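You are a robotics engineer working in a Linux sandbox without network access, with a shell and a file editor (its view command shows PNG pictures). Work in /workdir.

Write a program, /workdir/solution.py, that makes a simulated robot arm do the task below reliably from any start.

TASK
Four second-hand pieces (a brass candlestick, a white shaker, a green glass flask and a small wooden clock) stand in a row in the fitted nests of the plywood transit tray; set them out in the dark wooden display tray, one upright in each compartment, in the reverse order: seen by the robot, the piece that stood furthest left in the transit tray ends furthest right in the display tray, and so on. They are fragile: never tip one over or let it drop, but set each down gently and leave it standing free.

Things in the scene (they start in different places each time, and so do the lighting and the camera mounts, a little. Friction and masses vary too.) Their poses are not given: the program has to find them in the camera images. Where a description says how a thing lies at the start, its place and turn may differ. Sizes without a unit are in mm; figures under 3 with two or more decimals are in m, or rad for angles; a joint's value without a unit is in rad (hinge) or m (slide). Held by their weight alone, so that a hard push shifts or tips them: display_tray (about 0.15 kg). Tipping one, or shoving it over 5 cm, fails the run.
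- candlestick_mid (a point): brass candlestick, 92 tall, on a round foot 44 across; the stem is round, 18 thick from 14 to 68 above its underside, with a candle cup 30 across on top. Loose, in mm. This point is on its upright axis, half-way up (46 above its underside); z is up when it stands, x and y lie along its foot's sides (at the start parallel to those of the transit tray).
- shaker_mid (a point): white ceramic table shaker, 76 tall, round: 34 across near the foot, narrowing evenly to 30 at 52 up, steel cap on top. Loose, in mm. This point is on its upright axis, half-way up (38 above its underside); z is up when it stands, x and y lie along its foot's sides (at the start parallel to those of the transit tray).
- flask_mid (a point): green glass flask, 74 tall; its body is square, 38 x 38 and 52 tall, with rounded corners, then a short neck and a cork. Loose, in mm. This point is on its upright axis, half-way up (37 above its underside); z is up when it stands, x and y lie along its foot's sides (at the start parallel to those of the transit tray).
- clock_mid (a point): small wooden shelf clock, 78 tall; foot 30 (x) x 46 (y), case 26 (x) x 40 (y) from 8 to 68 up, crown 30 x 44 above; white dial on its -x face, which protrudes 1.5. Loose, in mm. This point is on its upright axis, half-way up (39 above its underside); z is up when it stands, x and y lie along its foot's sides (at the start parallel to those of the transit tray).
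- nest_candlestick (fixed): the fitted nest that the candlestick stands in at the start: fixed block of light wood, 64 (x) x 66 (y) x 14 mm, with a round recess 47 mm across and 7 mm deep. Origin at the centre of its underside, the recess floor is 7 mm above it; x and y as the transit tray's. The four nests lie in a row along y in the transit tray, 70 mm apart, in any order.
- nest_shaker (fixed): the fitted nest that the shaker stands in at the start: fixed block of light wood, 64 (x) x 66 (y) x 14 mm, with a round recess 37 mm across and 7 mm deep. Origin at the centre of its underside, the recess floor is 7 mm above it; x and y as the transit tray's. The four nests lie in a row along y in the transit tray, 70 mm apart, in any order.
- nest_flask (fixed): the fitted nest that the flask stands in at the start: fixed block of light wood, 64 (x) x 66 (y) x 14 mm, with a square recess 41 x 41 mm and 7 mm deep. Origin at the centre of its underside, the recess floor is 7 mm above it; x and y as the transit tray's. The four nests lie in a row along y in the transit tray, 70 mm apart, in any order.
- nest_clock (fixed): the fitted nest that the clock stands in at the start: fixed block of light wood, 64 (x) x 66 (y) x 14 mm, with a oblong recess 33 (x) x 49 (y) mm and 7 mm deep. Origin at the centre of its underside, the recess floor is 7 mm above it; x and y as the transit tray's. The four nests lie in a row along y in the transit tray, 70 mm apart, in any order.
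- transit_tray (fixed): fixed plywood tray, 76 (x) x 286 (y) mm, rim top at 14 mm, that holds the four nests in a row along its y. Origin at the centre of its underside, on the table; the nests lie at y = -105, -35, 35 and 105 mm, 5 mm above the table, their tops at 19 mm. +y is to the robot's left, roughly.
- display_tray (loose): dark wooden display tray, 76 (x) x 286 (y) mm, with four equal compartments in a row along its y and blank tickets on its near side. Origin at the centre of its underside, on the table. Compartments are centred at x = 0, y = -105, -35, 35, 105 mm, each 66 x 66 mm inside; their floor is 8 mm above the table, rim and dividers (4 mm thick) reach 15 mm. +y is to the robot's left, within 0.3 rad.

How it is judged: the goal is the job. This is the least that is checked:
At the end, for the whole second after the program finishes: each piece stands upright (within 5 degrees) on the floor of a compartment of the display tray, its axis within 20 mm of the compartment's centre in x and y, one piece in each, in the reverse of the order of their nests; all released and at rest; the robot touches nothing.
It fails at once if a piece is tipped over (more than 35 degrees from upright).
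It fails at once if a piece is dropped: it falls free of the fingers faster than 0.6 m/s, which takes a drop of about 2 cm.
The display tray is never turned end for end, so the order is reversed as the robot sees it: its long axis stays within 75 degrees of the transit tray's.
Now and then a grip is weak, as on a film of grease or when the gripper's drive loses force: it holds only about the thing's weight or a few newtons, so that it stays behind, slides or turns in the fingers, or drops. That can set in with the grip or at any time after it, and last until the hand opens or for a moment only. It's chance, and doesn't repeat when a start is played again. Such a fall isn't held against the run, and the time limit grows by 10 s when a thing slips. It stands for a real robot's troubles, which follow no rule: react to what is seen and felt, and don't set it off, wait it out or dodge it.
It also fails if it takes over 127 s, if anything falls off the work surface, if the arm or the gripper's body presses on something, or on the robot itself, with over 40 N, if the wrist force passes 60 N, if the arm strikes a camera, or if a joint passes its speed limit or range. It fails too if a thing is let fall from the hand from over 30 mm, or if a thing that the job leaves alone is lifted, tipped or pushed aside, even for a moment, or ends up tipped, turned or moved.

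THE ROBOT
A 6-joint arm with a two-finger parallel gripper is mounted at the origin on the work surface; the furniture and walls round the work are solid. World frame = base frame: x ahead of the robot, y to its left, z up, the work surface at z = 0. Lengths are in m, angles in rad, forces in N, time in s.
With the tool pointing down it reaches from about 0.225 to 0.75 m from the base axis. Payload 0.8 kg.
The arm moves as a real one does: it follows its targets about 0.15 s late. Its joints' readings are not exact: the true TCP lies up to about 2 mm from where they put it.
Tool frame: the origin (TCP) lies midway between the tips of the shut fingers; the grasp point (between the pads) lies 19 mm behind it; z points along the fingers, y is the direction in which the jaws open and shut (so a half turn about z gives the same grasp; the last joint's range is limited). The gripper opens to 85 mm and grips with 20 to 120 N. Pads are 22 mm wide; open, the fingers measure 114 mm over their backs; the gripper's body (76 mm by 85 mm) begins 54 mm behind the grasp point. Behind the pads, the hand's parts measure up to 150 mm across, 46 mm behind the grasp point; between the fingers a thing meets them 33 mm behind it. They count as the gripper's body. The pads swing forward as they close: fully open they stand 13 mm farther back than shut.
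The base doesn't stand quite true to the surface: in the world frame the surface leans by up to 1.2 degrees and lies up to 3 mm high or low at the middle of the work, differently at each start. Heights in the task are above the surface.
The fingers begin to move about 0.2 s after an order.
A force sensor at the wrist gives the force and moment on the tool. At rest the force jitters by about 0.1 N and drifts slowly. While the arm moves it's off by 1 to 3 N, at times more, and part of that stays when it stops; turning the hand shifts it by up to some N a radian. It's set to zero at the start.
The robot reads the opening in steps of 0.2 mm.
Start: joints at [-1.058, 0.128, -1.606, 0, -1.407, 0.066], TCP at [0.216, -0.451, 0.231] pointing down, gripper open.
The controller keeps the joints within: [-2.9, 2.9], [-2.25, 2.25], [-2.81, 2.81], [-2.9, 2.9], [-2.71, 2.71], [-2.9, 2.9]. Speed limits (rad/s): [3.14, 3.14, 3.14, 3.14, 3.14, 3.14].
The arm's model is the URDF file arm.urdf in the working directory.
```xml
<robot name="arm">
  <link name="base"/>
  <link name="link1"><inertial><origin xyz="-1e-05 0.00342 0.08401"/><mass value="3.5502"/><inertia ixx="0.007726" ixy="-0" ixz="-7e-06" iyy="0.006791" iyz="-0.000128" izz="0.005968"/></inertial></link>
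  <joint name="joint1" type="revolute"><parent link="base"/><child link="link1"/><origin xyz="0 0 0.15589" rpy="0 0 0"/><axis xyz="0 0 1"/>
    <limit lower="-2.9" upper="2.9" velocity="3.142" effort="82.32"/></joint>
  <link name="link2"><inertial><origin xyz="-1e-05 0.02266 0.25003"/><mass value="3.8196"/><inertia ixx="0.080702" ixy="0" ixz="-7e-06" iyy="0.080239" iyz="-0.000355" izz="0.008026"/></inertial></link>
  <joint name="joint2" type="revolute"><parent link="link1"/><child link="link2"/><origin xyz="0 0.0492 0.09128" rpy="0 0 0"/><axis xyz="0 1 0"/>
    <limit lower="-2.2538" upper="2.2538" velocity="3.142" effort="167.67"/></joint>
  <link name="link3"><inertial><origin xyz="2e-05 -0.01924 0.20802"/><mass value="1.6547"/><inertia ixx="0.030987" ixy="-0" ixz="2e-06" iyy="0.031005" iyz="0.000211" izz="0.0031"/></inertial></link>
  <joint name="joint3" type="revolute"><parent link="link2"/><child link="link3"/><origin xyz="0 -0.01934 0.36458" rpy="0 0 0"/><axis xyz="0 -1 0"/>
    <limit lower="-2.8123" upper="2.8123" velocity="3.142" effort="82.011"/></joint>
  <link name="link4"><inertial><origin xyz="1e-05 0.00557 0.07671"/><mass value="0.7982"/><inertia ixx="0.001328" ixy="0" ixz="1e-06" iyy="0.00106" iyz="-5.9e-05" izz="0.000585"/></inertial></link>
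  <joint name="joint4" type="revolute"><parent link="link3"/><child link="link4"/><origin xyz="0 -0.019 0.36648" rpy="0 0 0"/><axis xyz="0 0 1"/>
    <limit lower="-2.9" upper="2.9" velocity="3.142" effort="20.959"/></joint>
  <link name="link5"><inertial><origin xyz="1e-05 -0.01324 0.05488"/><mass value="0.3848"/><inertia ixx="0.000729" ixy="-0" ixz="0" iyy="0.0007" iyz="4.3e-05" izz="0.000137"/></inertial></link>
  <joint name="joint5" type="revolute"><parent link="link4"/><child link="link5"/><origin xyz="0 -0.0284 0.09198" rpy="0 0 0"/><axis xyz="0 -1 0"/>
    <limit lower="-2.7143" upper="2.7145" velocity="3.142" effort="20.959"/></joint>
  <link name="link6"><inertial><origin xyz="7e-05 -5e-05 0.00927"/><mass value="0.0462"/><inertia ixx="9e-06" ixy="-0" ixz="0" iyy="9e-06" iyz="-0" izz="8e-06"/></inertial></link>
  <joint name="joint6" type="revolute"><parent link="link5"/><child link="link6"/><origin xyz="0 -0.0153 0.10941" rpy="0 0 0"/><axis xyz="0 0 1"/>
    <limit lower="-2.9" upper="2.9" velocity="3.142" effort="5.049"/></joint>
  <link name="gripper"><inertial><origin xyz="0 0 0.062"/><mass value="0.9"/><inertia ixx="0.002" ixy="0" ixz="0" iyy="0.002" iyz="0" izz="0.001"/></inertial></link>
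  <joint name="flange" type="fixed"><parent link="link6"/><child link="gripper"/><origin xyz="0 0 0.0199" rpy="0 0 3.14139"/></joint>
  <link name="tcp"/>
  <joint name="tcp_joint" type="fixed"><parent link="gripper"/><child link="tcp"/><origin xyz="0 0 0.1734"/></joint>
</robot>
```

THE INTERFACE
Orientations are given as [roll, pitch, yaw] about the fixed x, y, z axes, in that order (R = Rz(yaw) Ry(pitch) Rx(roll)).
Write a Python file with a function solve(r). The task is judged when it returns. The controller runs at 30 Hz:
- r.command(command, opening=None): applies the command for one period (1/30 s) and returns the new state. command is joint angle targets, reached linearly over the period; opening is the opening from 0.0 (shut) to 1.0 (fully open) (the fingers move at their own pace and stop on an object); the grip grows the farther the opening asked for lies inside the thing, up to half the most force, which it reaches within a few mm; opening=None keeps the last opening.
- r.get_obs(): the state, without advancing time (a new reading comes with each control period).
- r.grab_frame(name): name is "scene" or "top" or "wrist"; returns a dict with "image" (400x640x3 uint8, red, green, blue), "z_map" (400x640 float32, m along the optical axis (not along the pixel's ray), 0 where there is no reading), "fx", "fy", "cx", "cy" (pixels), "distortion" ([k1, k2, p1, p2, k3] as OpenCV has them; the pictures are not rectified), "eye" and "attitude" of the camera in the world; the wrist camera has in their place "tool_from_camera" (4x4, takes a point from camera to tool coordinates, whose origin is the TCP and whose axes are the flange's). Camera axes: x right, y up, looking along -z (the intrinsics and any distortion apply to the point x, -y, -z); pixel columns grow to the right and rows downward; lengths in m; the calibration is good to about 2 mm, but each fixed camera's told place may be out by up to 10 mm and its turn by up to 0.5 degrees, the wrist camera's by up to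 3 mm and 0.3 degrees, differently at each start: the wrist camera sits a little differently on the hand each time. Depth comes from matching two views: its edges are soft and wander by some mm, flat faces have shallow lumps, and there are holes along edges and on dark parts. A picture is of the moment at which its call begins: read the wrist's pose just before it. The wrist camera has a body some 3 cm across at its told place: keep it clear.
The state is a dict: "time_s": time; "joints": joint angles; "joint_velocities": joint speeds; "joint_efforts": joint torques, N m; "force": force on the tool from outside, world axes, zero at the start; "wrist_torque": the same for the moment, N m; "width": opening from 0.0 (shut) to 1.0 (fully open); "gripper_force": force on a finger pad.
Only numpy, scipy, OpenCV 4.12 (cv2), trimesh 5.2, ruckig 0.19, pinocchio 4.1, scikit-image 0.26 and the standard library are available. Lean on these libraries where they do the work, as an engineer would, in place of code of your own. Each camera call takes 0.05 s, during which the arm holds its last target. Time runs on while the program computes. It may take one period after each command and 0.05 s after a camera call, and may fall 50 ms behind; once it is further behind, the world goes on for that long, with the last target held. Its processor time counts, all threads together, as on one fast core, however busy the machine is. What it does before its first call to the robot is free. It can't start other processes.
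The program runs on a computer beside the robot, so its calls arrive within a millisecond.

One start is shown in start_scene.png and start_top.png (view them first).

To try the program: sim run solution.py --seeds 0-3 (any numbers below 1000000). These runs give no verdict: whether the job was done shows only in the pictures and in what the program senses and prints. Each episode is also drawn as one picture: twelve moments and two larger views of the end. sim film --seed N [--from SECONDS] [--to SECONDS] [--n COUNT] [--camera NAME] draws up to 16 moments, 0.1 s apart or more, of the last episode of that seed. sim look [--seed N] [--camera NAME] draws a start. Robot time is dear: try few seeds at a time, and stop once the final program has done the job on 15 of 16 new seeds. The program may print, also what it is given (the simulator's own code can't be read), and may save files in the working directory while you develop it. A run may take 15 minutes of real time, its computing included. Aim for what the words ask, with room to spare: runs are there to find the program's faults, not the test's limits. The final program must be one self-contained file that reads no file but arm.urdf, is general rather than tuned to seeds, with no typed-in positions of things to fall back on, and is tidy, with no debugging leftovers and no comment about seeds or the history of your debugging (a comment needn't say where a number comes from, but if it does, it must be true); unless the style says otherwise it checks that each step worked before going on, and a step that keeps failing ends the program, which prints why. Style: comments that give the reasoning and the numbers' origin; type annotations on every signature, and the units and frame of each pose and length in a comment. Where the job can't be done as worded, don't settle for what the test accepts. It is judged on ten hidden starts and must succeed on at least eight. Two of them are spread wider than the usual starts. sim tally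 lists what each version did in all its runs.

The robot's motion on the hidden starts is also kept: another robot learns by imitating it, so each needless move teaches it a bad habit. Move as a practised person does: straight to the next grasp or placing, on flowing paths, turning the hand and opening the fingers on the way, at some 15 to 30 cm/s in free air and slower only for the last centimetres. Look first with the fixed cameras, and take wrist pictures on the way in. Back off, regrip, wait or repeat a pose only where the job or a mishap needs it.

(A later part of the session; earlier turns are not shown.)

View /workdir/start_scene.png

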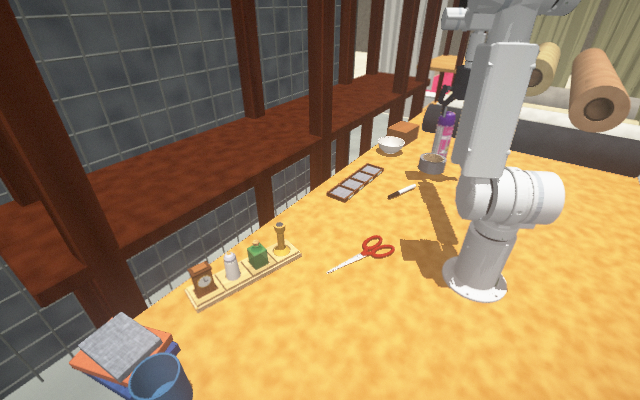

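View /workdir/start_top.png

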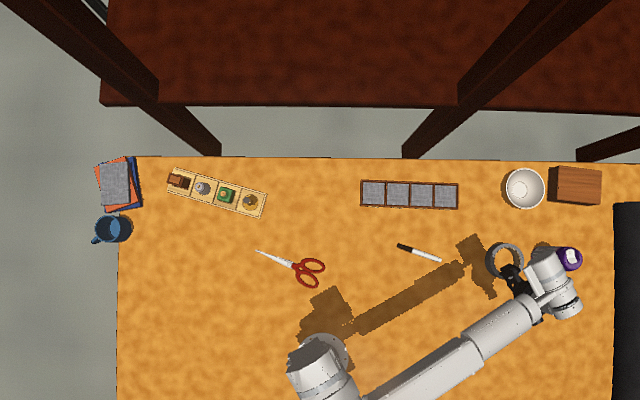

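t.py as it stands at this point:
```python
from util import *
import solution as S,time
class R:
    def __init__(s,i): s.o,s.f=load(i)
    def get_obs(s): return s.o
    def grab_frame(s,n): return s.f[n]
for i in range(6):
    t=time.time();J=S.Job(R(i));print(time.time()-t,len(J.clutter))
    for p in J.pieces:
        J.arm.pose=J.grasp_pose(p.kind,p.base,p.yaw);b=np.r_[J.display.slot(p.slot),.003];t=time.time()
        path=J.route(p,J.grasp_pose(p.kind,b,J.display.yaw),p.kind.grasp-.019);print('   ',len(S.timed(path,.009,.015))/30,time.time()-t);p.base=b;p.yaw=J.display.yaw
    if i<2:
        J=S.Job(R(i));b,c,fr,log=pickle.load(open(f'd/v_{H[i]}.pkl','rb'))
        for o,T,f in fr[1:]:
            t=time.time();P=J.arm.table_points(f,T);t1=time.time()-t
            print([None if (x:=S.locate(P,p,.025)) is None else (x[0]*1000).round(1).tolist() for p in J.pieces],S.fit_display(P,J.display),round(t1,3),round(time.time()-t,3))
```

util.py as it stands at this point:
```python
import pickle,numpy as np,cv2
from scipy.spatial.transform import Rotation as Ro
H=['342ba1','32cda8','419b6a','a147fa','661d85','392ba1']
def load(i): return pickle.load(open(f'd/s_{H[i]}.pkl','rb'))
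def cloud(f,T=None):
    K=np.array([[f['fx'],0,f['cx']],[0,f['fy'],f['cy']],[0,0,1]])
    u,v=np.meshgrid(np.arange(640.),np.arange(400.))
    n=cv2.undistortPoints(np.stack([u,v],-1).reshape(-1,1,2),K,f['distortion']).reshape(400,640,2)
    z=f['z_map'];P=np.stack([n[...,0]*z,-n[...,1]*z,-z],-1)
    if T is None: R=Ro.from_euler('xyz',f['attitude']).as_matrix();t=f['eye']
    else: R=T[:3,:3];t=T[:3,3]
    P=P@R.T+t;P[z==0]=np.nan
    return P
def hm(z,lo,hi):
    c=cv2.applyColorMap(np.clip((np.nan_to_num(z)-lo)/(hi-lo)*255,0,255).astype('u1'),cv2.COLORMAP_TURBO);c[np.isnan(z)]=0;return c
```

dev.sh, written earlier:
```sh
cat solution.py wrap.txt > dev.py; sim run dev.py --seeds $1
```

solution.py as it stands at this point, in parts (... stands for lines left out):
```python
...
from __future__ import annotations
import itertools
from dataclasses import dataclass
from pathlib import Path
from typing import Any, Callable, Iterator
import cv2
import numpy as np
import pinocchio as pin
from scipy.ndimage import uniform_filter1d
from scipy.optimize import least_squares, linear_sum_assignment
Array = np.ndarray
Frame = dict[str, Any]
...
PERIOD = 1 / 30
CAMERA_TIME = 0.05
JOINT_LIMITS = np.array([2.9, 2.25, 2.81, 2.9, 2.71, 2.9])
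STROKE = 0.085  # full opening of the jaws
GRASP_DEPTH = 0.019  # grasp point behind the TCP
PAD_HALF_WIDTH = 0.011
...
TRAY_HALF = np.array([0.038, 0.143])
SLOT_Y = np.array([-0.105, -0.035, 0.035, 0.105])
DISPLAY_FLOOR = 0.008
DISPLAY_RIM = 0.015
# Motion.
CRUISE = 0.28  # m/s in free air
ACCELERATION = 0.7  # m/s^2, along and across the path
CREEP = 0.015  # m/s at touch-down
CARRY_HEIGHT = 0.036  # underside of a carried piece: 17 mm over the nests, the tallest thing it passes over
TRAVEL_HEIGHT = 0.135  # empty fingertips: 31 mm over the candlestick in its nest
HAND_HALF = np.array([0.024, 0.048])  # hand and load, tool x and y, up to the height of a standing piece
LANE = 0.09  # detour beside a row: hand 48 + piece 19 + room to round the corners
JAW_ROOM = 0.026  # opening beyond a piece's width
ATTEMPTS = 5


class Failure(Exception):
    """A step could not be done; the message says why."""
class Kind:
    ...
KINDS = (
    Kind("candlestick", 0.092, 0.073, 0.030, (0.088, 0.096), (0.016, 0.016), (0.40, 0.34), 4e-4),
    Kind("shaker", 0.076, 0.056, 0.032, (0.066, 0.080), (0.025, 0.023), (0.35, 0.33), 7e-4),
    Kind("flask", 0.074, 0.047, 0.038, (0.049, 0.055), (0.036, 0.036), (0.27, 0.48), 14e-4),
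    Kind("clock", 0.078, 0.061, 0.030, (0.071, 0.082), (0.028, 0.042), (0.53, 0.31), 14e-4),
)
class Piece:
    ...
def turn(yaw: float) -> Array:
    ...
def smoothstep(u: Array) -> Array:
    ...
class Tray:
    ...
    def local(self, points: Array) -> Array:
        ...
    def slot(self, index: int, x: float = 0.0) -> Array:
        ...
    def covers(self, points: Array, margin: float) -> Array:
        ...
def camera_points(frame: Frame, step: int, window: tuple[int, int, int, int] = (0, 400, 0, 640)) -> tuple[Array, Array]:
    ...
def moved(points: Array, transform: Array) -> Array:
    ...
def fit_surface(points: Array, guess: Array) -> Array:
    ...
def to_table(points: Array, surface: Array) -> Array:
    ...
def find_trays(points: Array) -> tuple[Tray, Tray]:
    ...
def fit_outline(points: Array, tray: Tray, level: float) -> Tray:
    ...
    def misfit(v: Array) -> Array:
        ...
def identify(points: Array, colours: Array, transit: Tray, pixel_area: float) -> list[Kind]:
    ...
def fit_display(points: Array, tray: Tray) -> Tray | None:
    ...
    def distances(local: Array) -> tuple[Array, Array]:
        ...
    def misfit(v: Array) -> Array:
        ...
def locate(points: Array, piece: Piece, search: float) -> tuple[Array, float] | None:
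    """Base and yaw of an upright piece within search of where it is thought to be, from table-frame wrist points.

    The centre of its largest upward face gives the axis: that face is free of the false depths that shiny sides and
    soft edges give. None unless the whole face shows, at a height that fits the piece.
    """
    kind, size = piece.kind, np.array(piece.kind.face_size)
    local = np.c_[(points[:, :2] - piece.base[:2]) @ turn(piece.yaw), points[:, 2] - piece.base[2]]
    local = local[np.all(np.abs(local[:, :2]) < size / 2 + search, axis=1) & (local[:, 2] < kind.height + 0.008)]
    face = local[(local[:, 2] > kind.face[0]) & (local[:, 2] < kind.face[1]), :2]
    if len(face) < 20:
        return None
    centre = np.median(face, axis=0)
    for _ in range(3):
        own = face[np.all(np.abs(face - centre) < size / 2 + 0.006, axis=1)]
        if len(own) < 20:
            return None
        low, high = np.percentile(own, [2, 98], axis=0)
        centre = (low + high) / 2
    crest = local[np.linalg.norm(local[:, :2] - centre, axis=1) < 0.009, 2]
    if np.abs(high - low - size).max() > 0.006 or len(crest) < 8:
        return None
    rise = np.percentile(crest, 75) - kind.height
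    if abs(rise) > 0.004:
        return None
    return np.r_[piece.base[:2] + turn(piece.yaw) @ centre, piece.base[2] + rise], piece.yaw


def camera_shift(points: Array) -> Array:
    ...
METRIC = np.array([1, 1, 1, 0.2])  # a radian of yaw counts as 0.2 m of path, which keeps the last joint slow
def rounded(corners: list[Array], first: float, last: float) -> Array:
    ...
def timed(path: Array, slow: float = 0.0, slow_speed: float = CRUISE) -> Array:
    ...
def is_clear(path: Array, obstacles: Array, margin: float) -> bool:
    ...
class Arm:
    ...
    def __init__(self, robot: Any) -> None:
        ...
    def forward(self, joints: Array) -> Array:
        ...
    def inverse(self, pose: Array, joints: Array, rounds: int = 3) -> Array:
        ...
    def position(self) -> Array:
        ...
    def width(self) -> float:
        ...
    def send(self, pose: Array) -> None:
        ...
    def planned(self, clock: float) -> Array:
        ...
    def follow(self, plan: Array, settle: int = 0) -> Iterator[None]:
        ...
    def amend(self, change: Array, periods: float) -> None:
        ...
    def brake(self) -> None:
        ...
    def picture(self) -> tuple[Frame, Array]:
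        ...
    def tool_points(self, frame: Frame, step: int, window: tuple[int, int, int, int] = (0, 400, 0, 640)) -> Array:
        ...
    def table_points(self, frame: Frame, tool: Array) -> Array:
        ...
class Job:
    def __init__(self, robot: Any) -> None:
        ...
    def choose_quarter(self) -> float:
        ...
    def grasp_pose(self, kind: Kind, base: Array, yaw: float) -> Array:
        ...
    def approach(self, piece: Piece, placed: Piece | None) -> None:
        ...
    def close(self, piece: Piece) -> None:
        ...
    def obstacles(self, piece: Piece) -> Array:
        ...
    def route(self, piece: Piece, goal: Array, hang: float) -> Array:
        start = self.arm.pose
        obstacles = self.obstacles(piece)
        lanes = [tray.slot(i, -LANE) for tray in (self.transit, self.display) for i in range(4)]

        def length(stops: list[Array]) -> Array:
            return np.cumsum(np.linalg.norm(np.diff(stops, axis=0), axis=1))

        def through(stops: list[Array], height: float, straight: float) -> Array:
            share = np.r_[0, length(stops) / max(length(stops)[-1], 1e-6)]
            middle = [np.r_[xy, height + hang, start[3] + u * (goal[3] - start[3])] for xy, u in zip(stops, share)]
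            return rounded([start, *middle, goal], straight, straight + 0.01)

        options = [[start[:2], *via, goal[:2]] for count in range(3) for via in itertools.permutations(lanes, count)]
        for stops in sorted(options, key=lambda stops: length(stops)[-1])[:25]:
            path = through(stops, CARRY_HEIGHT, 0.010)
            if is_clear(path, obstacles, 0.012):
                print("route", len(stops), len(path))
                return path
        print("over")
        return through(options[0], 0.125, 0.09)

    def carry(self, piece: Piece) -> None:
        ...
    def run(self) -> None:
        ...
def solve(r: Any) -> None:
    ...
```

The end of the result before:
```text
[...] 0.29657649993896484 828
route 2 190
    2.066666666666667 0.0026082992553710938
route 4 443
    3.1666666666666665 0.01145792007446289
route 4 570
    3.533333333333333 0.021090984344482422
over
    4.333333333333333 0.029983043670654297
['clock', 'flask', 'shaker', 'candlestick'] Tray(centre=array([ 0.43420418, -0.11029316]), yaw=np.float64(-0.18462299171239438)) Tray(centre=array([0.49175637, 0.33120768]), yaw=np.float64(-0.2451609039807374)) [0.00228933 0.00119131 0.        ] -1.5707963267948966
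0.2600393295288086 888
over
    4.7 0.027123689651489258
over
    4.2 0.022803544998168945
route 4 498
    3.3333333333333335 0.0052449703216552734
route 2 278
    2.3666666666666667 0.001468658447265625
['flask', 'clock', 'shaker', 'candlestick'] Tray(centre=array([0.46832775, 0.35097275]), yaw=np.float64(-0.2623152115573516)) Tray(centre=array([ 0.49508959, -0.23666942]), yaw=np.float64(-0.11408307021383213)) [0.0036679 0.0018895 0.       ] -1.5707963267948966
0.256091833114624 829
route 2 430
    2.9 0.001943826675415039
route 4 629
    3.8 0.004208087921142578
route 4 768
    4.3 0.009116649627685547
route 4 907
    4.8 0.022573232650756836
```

```bash
cd /workdir; python3 - <<'E'
s=open('solution.py').read()
s=s.replace("""        lanes = [tray.slot(i, -LANE) for tray in (self.transit, self.display) for i in range(4)]
""","""        inner = 3 if self.transit.centre[1] < self.display.centre[1] else 0
        options = [[start[:2], goal[:2]]]
        for lane in (LANE, LANE + 0.02):
            beside = [start[:2] - lane * turn(self.transit.yaw)[:, 0], self.transit.slot(inner, -lane),
                      self.display.slot(3 - inner, -lane), goal[:2] - lane * turn(self.display.yaw)[:, 0]]
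            options += [[start[:2], *via, goal[:2]] for count in (1, 2) for via in itertools.combinations(beside, count)]
""")
s=s.replace("""        options = [[start[:2], *via, goal[:2]] for count in range(3) for via in itertools.permutations(lanes, count)]
""","").replace("[-1])[:25]:","[-1]):")
s=s.replace("LANE = 0.09 ","LANE = 0.10 ")
s=s.replace("piece.base[2] + rise]","piece.base[2]]")
open('solution.py','w').write(s)
E
OMP_NUM_THREADS=1 python3 t.py | grep -A1 -E "^(over|route)" | paste - - ; bash dev.sh 0-2
```

```text
route 4 779	    4.266666666666667 0.02088189125061035
route 4 640	    3.8 0.014414072036743164
route 4 511	    3.3666666666666667 0.010351419448852539
route 2 237	    2.2333333333333334 0.0013275146484375
--	route 2 364
    2.6666666666666665 0.002443075180053711	route 4 652
    3.8666666666666667 0.018308639526367188	route 4 781
    4.3 0.019779682159423828	route 4 919
    4.8 0.03406977653503418	--
route 3 927	    4.833333333333333 0.01536417007446289
route 3 787	    4.333333333333333 0.012526512145996094
route 3 647	    3.8333333333333335 0.008376121520996094
route 2 436	    2.933333333333333 0.0016820430755615234
--	route 2 190
    2.066666666666667 0.002544403076171875	route 4 409
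    3.0 0.007319450378417969	route 4 541
    3.433333333333333 0.009523868560791016	route 4 681
    3.933333333333333 0.013691902160644531	--
route 4 781	    4.3 0.016788959503173828
route 4 642	    3.8 0.012180328369140625
route 4 509	    3.3666666666666667 0.004596710205078125
route 2 278	    2.3666666666666667 0.000995635986328125
--	route 2 430
    2.9 0.0019402503967285156	route 3 631
    3.7666666666666666 0.004555702209472656	route 3 770
    4.266666666666667 0.006857633590698242	route 3 909
    4.766666666666667 0.009699583053588867	
seed 0: ran (9.02 s, 0.22 s of it while the program computed)
  peaks (forces smoothed over 0.04 s; joint_speed as a share of its limit): {'wrist_N': 7.92, 'joint_speed': 0.33}
  printed:
    ['candlestick', 'flask', 'shaker', 'clock'] Tray(centre=array([ 0.45459961, -0.26204913]), yaw=np.float64(0.1261563480759179)) Tray(centre=array([0.46385262, 0.12100041]), yaw=np.float64(-0.27579970987979996)) [-4.33780452e-06  2.17205397e-03  0.00000000e+00] -1.5707963267948966
    seen [ 0.444 -0.374  0.185] [-0.0029  0.0015  0.    ]
    closed 15 0.027105444964871196 49.070828814492415 [-1.   0.2  9. ]
    route 4 775
    disp 0.082 Tray(centre=array([0.45762683, 0.1211044 ]), yaw=np.float64(-0.27478847108896065))
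    disp 0.019 Tray(centre=array([0.45799788, 0.12083698]), yaw=np.float64(-0.26811336890403115))
    touch 0.00017160803260508894 [-2.9 -2.6 -2.5 -2.5 -2.5 -2.7 -2.6 -2.7 -2.5  6.5]
    Stopped: not seen.
    log 342ba1
seed 1: ran (9.06 s, 0.24 s of it while the program computed)
  peaks (forces smoothed over 0.04 s; joint_speed as a share of its limit): {'wrist_N': 15.47, 'joint_speed': 0.34}
  printed:
    ['shaker', 'candlestick', 'clock', 'flask'] Tray(centre=array([0.38366899, 0.34872582]), yaw=np.float64(-0.06211227162056174)) Tray(centre=array([ 0.38992541, -0.17468241]), yaw=np.float64(0.2502345682336329)) [ 0.00040321 -0.00090489  0.        ] -1.5707963267948966
    seen [0.371 0.217 0.181] [ 0.0068 -0.0175  0.    ]
    closed 16 0.028064929742388757 58.57628494966775 [-1.8 -0.8  9.3]
    route 2 364
    disp 0.049 Tray(centre=array([ 0.39483775, -0.18807076]), yaw=np.float64(0.24437762642543462))
    touch 0.00047967075587899283 [-1.7 -1.5 -1.5 -1.5 -1.1 -1.2 -0.9 -1.2 -1.  -0.7 -1.1 12.5]
    Stopped: not seen.
    log 32cda8
seed 2: ran (9.39 s, 0.19 s of it while the program computed)
  peaks (forces smoothed over 0.04 s; joint_speed as a share of its limit): {'wrist_N': 6.66, 'joint_speed': 0.39}
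  printed:
    ['flask', 'candlestick', 'clock', 'shaker'] Tray(centre=array([ 0.39263631, -0.30318842]), yaw=np.float64(-0.23878408686167635)) Tray(centre=array([0.46125134, 0.29489268]), yaw=np.float64(-0.23074912527648409)) [-0.00049977  0.00156337  0.        ] -1.5707963267948966
    seen [ 0.341 -0.414  0.191] [-0.0107 -0.0014  0.    ]
    closed 14 0.036940163934426236 47.752840518951416 [-0.2 -0.2  9.6]
    route 3 927
    disp 0.093 Tray(centre=array([0.45137609, 0.29095531]), yaw=np.float64(-0.24123498395570717))
    disp 0.027 Tray(centre=array([0.45114586, 0.2911416 ]), yaw=np.float64(-0.2418154844938146))
    touch 0.0002573325275419154 [-2.  -1.9 -1.7 -1.4 -1.6 -1.5 -1.7 -1.7 -1.6 -1.6  4.5]
    Stopped: not seen.
    log 419b6a
seed 0 drawn, picture: /workdir/pics/film_11_0.png
seed 1 drawn, picture: /workdir/pics/film_11_1.png
seed 2 drawn, picture: /workdir/pics/film_11_2.png
3 run
```

```bash
cd /workdir; cat > h.py <<'E'
from util import *
import sys
rows=[]
for h in sys.argv[1:]:
    log,fr=pickle.load(open(f'd/r_{h}.pkl','rb'))
    held=[(o,f) for n,o,f in fr if n=='wrist' and o['gripper_force']>5]
    r=[]
    for o,f in (held[0],held[5]):
        r.append(cv2.resize(f['image'][150:350,190:390,::-1],None,fx=2,fy=2))
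    im=np.full((400,800,3),255,'u1')
    for k in range(0,800,30): cv2.line(im,(k,0),(k,400),(220,220,220));cv2.line(im,(0,k),(800,k),(220,220,220))
    for j,(o,f) in enumerate((held[0],held[5],held[-1])):
        Q=cloud(f,f['tool_from_camera']);Q=Q[(abs(Q[...,1])<.006)&(Q[...,2]<.08)&(Q[...,2]>-.06)&(abs(Q[...,0])<.035)]
        for q in Q*3000: cv2.circle(im,(int(120+j*240+q[0]),int(180+q[2])),0,(0,0,0),-1)
    rows.append(np.hstack(r+[im]))
    i=next(i for i,(o,q,op) in enumerate(log) if o['gripper_force']>1)
    for o,q,op in log[i-3:i+16]+log[-22:]: print(round(o['time_s'],2),round(op*85,1),round(o['width']*85,1),round(o['gripper_force'],1),o['force'].round(1),o['wrist_torque'].round(2))
cv2.imwrite('m.png',np.vstack(rows))
E
python3 h.py 342ba1 32cda8 419b6a
```

View /workdir/m.png

```text
3.07 22.0 34.3 0.0 [ 0.4  0.  -0.2] [-0.01 -0.01  0.01]
3.1 20.0 32.4 0.0 [ 0.5  0.1 -0.2] [-0.01 -0.    0.01]
3.13 18.0 30.2 0.1 [ 0.4 -0.3 -0.1] [-0.04  0.02 -0.  ]
3.17 18.0 28.5 10.7 [-0.   0.   1.2] [-0.01  0.03 -0.  ]
3.2 18.0 27.1 49.1 [-1.   0.2  9. ] [ 0.08  0.13 -0.  ]
3.23 18.0 26.9 58.1 [-1.   0.5  6.3] [0.09 0.25 0.  ]
3.27 18.0 26.9 58.2 [-0.9  0.5  6.8] [ 0.08  0.24 -0.  ]
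3.35 18.0 26.9 58.3 [-0.8  0.1  4.6] [0.04 0.19 0.  ]
3.38 18.0 26.9 58.4 [-0.2 -0.1  2.8] [0.01 0.05 0.  ]
3.42 18.0 26.9 58.9 [ 0.8 -0.2 -2. ] [-0.02 -0.15 -0.01]
3.45 18.0 26.9 59.0 [ 0.4 -0.3 -3.1] [-0.04 -0.03 -0.  ]
3.48 18.0 26.9 59.0 [ 0.1  0.5 -3.6] [ 0.01  0.01 -0.01]
3.52 18.0 26.9 59.0 [ 0.3  0.6 -3.8] [0.04 0.01 0.01]
3.6 18.0 26.9 59.0 [-0.3  0.3 -3.5] [ 0.    0.01 -0.01]
3.63 18.0 26.9 59.0 [ 0.5 -0.  -3.5] [ 0.01 -0.06 -0.  ]
3.67 18.0 26.9 59.0 [ 1.3 -0.  -2.6] [-0.   -0.13 -0.01]
3.7 18.0 26.9 59.0 [ 1.6 -0.2 -2.1] [-0.02 -0.15  0.01]
3.73 18.0 26.9 59.0 [ 1.5  0.  -2.3] [-0.02 -0.12  0.01]
3.77 18.0 26.9 59.0 [ 1.5 -0.3 -2.1] [-0.02 -0.11 -0.01]
7.02 18.0 26.9 59.0 [ 0.4 -0.2 -2.7] [-0.01 -0.01 -0.  ]
7.05 18.0 26.9 59.0 [ 0.5 -0.4 -2.6] [-0.01 -0.01  0.01]
7.08 18.0 26.9 59.0 [ 0.5 -0.1 -2.7] [-0.01 -0.01  0.  ]
7.12 18.0 26.9 59.0 [ 0.3  0.  -2.5] [-0.01 -0.02  0.01]
7.15 18.0 26.9 59.2 [-2.7 -0.3  6.5] [-0.    0.4   0.01]
7.18 56.0 26.9 59.4 [-1.8 -0.6  8.8] [-0.06  0.4   0.01]
7.22 56.0 26.9 59.2 [-1.4 -0.   7. ] [-0.03  0.32  0.01]
7.25 56.0 26.9 59.4 [-1.2 -1.1  6.7] [-0.12  0.31  0.01]
7.28 56.0 26.9 59.2 [-0.7 -0.2  5.4] [-0.06  0.22 -0.  ]
7.32 56.0 26.9 59.2 [-0.7 -0.2  4.2] [-0.04  0.18 -0.  ]
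7.35 56.0 26.9 59.6 [-0.9 -0.6  6.5] [-0.13  0.14  0.  ]
7.38 56.0 30.5 0.0 [-0.2 -0.6 -0.8] [-0.05  0.05  0.01]
7.42 56.0 35.3 0.0 [ 0.3 -0.1  0. ] [-0.01 -0.01  0.01]
7.45 56.0 40.1 0.0 [ 0.9 -0.   0.6] [-0.01 -0.02  0.01]
7.48 56.0 45.1 0.0 [ 0.5 -0.3 -0.4] [-0.03 -0.   -0.  ]
7.52 56.0 49.9 0.0 [ 0.7 -0.1  0.1] [-0.   -0.02  0.  ]
7.55 56.0 54.7 0.0 [ 0.8 -0.1  0.3] [-0.01 -0.02 -0.  ]
7.58 56.0 55.9 0.0 [ 0.7 -0.2 -0.3] [-0.02 -0.01 -0.  ]
7.62 56.0 55.9 0.0 [ 0.7 -0.   0. ] [-0.01 -0.03  0.  ]
7.65 56.0 55.9 0.0 [ 0.7 -0.2 -0. ] [-0.01 -0.02  0.01]
7.68 56.0 55.9 0.0 [ 0.5 -0.1 -0.1] [-0.02 -0.02  0.  ]
7.72 56.0 55.9 0.0 [ 0.7 -0.  -0.2] [-0.02 -0.01  0.01]
4.72 24.0 36.5 0.0 [-0.4  0.  -0.1] [ 0.    0.   -0.01]
4.76 22.0 34.3 0.0 [-0.3 -0.  -0.1] [ 0.   -0.   -0.01]
4.79 20.0 32.4 0.2 [ 0.1 -0.   0.3] [-0.01 -0.1  -0.  ]
4.83 20.0 30.5 5.4 [-1.8 -0.1  4.3] [-0.05  0.18 -0.01]
4.86 20.0 28.8 36.0 [-3.  -1.  13.2] [-0.23  0.54  0.01]
4.89 20.0 28.1 58.6 [-1.8 -0.8  9.3] [-0.17  0.31 -0.  ]
4.92 20.0 28.1 58.6 [-2.1 -0.9  8.7] [-0.17  0.34 -0.  ]
4.96 20.0 28.1 58.6 [-2.1 -1.   8.8] [-0.19  0.34  0.  ]
5.04 20.0 28.1 58.7 [-1.7 -0.8  6.9] [-0.15  0.27  0.  ]
5.08 20.0 28.1 58.9 [-0.6 -0.3  3. ] [-0.07  0.02 -0.01]
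5.11 20.0 28.1 59.1 [-0.4  0.  -1.6] [-0.    0.01 -0.01]
5.14 20.0 28.1 59.1 [ 0.1  0.1 -1.1] [ 0.02 -0.03  0.  ]
5.17 20.0 28.1 59.1 [ 1.9  0.3 -2.1] [ 0.11 -0.57 -0.01]
5.21 20.0 28.1 59.2 [ 1.3  0.9 -1.9] [ 0.14 -0.33 -0.  ]
5.29 20.0 28.1 59.3 [-0.7 -0.4 -0.9] [-0.02 -0.   -0.01]
5.33 20.0 28.1 59.3 [-1.3  0.4 -1. ] [ 0.03  0.05 -0.  ]
5.36 20.0 28.1 59.3 [-0.2  0.4 -0.9] [ 0.08 -0.02 -0.01]
5.39 20.0 28.1 59.3 [-0.4  0.9 -1.3] [ 0.09 -0.03 -0.  ]
5.42 20.0 28.1 59.3 [-0.1  0.7 -1.4] [ 0.08 -0.03 -0.02]
7.06 20.0 28.1 59.3 [ 0.2 -0.  -1.2] [-0. -0. -0.]
7.09 20.0 28.1 59.3 [ 0.1  0.  -1. ] [-0.01 -0.01 -0.  ]
7.12 20.0 28.1 59.3 [-0.1  0.2 -0.7] [-0.   -0.01  0.01]
7.16 20.0 28.1 59.3 [-0.1  0.3 -1.1] [-0.   -0.01 -0.01]
7.19 20.0 28.1 60.9 [-2.6  0.  12.5] [ 0.03  0.57 -0.01]
7.22 58.0 28.1 61.3 [-3.8  0.3 16.3] [ 0.07  0.79 -0.  ]
7.26 58.0 28.1 61.3 [-4.4  0.3 16.3] [ 0.07  0.92 -0.01]
7.29 58.0 28.1 61.1 [-3.2  0.2 13.8] [ 0.07  0.68 -0.01]
7.33 58.0 28.1 60.7 [-3.1  0.1 10.7] [ 0.04  0.61 -0.  ]
7.36 58.0 28.1 60.2 [-1.9 -0.   6.8] [ 0.02  0.33 -0.  ]
7.39 58.0 28.1 60.1 [-1.7 -0.1  5.5] [ 0.01  0.31 -0.  ]
7.42 58.0 31.7 0.0 [-0.7 -0.1  0.1] [-0.01  0.02 -0.01]
7.46 58.0 36.2 0.0 [-0.4 -0.1  0. ] [-0.01  0.01 -0.01]
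7.49 58.0 41.3 0.0 [-0.3 -0.   0.1] [-0.  0. -0.]
7.53 58.0 46.1 0.0 [-0.2  0.1  0.2] [-0.   -0.02 -0.01]
7.56 58.0 51.1 0.0 [-0.2 -0.   0.2] [-0.   -0.01 -0.01]
7.59 58.0 55.9 0.0 [-0.3 -0.   0.1] [-0.01  0.01 -0.  ]
7.62 58.0 57.8 0.0 [-0.2  0.1  0. ] [ 0.   -0.01 -0.  ]
7.66 58.0 58.0 0.0 [-0.3 -0.1  0.2] [ 0.   -0.02  0.  ]
7.69 58.0 58.0 0.0 [-0.2 -0.1 -0. ] [ 0.   -0.01 -0.01]
7.72 58.0 58.0 0.0 [-0.1 -0.1  0.1] [-0.01 -0.   -0.01]
7.76 58.0 58.0 0.0 [-0.1 -0.3  0.4] [-0.01 -0.01  0.  ]
2.94 30.0 42.5 0.0 [-0.1 -0.2 -0.3] [-0.02 -0.    0.  ]
2.98 28.0 40.3 0.0 [-0.1 -0.2 -0.2] [-0.01  0.01  0.  ]
3.01 26.0 38.4 0.0 [ 0.3 -0.3 -0.5] [-0.01 -0.03  0.  ]
3.04 26.0 36.9 47.8 [-0.2 -0.2  9.6] [ 0.12  0.13 -0.  ]
3.08 26.0 36.7 60.5 [-0.4 -0.1  6.3] [0.07 0.11 0.  ]
3.11 26.0 36.7 60.5 [-0.4  0.   6.6] [ 0.11  0.15 -0.  ]
3.19 26.0 36.7 60.4 [-0.2 -0.2  4.8] [0.06 0.1  0.01]
3.23 26.0 36.7 59.9 [ 0.1 -0.9  1.9] [-0.08  0.    0.02]
3.26 26.0 36.7 60.0 [-0.1 -0.4 -2.8] [-0.01  0.    0.01]
3.29 26.0 36.7 60.0 [ 0.3 -0.7 -2.4] [-0.03 -0.02  0.  ]
3.33 26.0 36.7 60.0 [ 0.2 -0.6 -2.1] [-0.01 -0.01 -0.  ]
3.36 26.0 36.7 60.0 [-0.  -0.3 -2.1] [0.01 0.   0.  ]
3.44 26.0 36.7 60.1 [-0.  -0.3 -1.1] [-0.04 -0.03  0.01]
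3.48 26.0 36.7 60.1 [ 0.3 -0.3 -1.3] [-0.01 -0.06  0.  ]
3.51 26.0 36.7 60.1 [ 1.4 -0.5 -1. ] [-0.04 -0.1   0.01]
3.54 26.0 36.7 60.1 [ 1.9 -0.3 -1.2] [-0.05 -0.09 -0.01]
3.58 26.0 36.7 60.1 [ 1.4 -0.3 -1. ] [-0.04 -0.09 -0.01]
3.61 26.0 36.7 60.1 [ 0.7 -0.8 -1.3] [-0.04 -0.08 -0.  ]
3.69 26.0 36.7 60.1 [-1.  -0.6 -1. ] [-0.    0.08  0.  ]
7.39 26.0 36.7 60.1 [-0.3  0.  -1.7] [-0.02  0.01  0.  ]
7.42 26.0 36.7 60.1 [-0.2 -0.4 -1.7] [-0.02  0.   -0.  ]
7.46 26.0 36.7 60.1 [-0.1 -0.1 -1.6] [-0.02  0.   -0.  ]
7.49 26.0 36.7 60.1 [-0.1 -0.1 -1.6] [-0.01 -0.    0.01]
7.53 26.0 36.7 60.9 [-1.9 -1.9  4.5] [-0.24  0.28 -0.  ]
7.56 64.0 36.7 61.2 [-0.6 -1.   5.7] [-0.16  0.19  0.02]
7.59 64.0 36.7 61.1 [-0.9 -1.1  6.2] [-0.17  0.26  0.01]
7.62 64.0 36.7 61.0 [-0.8 -1.   3.6] [-0.17  0.18  0.03]
7.66 64.0 36.7 60.9 [-0.6 -1.   3.6] [-0.17  0.18  0.02]
7.69 64.0 36.7 60.9 [-0.8 -1.1  3.6] [-0.18  0.18  0.02]
7.72 64.0 36.7 60.9 [-0.5 -0.9  3.3] [-0.15  0.14  0.02]
7.76 64.0 40.3 0.0 [-0.7 -0.6 -0.4] [-0.03  0.02  0.  ]
7.79 64.0 45.1 0.0 [-0.3  0.   0.1] [-0.   -0.    0.01]
7.83 64.0 49.9 0.0 [-0.2 -0.1  0.5] [-0.   -0.02 -0.  ]
7.86 64.0 54.9 0.0 [-0.5 -0.4 -0.2] [-0.02  0.02  0.01]
7.89 64.0 59.7 0.0 [-0.2 -0.3  0.2] [-0.01 -0.    0.  ]
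7.92 64.0 63.3 0.0 [-0.2 -0.2  0.1] [-0.01  0.01  0.01]
7.96 64.0 64.0 0.0 [-0.3 -0.3  0. ] [-0.01  0.01  0.  ]
7.99 64.0 64.0 0.0 [-0.2 -0.1  0.2] [0. 0. 0.]
8.03 64.0 64.0 0.0 [-0.1 -0.3  0.1] [-0.01 -0.    0.01]
8.06 64.0 64.0 0.0 [-0.1 -0.2  0.3] [-0.01  0.01 -0.  ]
8.09 64.0 64.0 0.0 [-0.2 -0.1  0.2] [-0.02  0.01  0.01]
```

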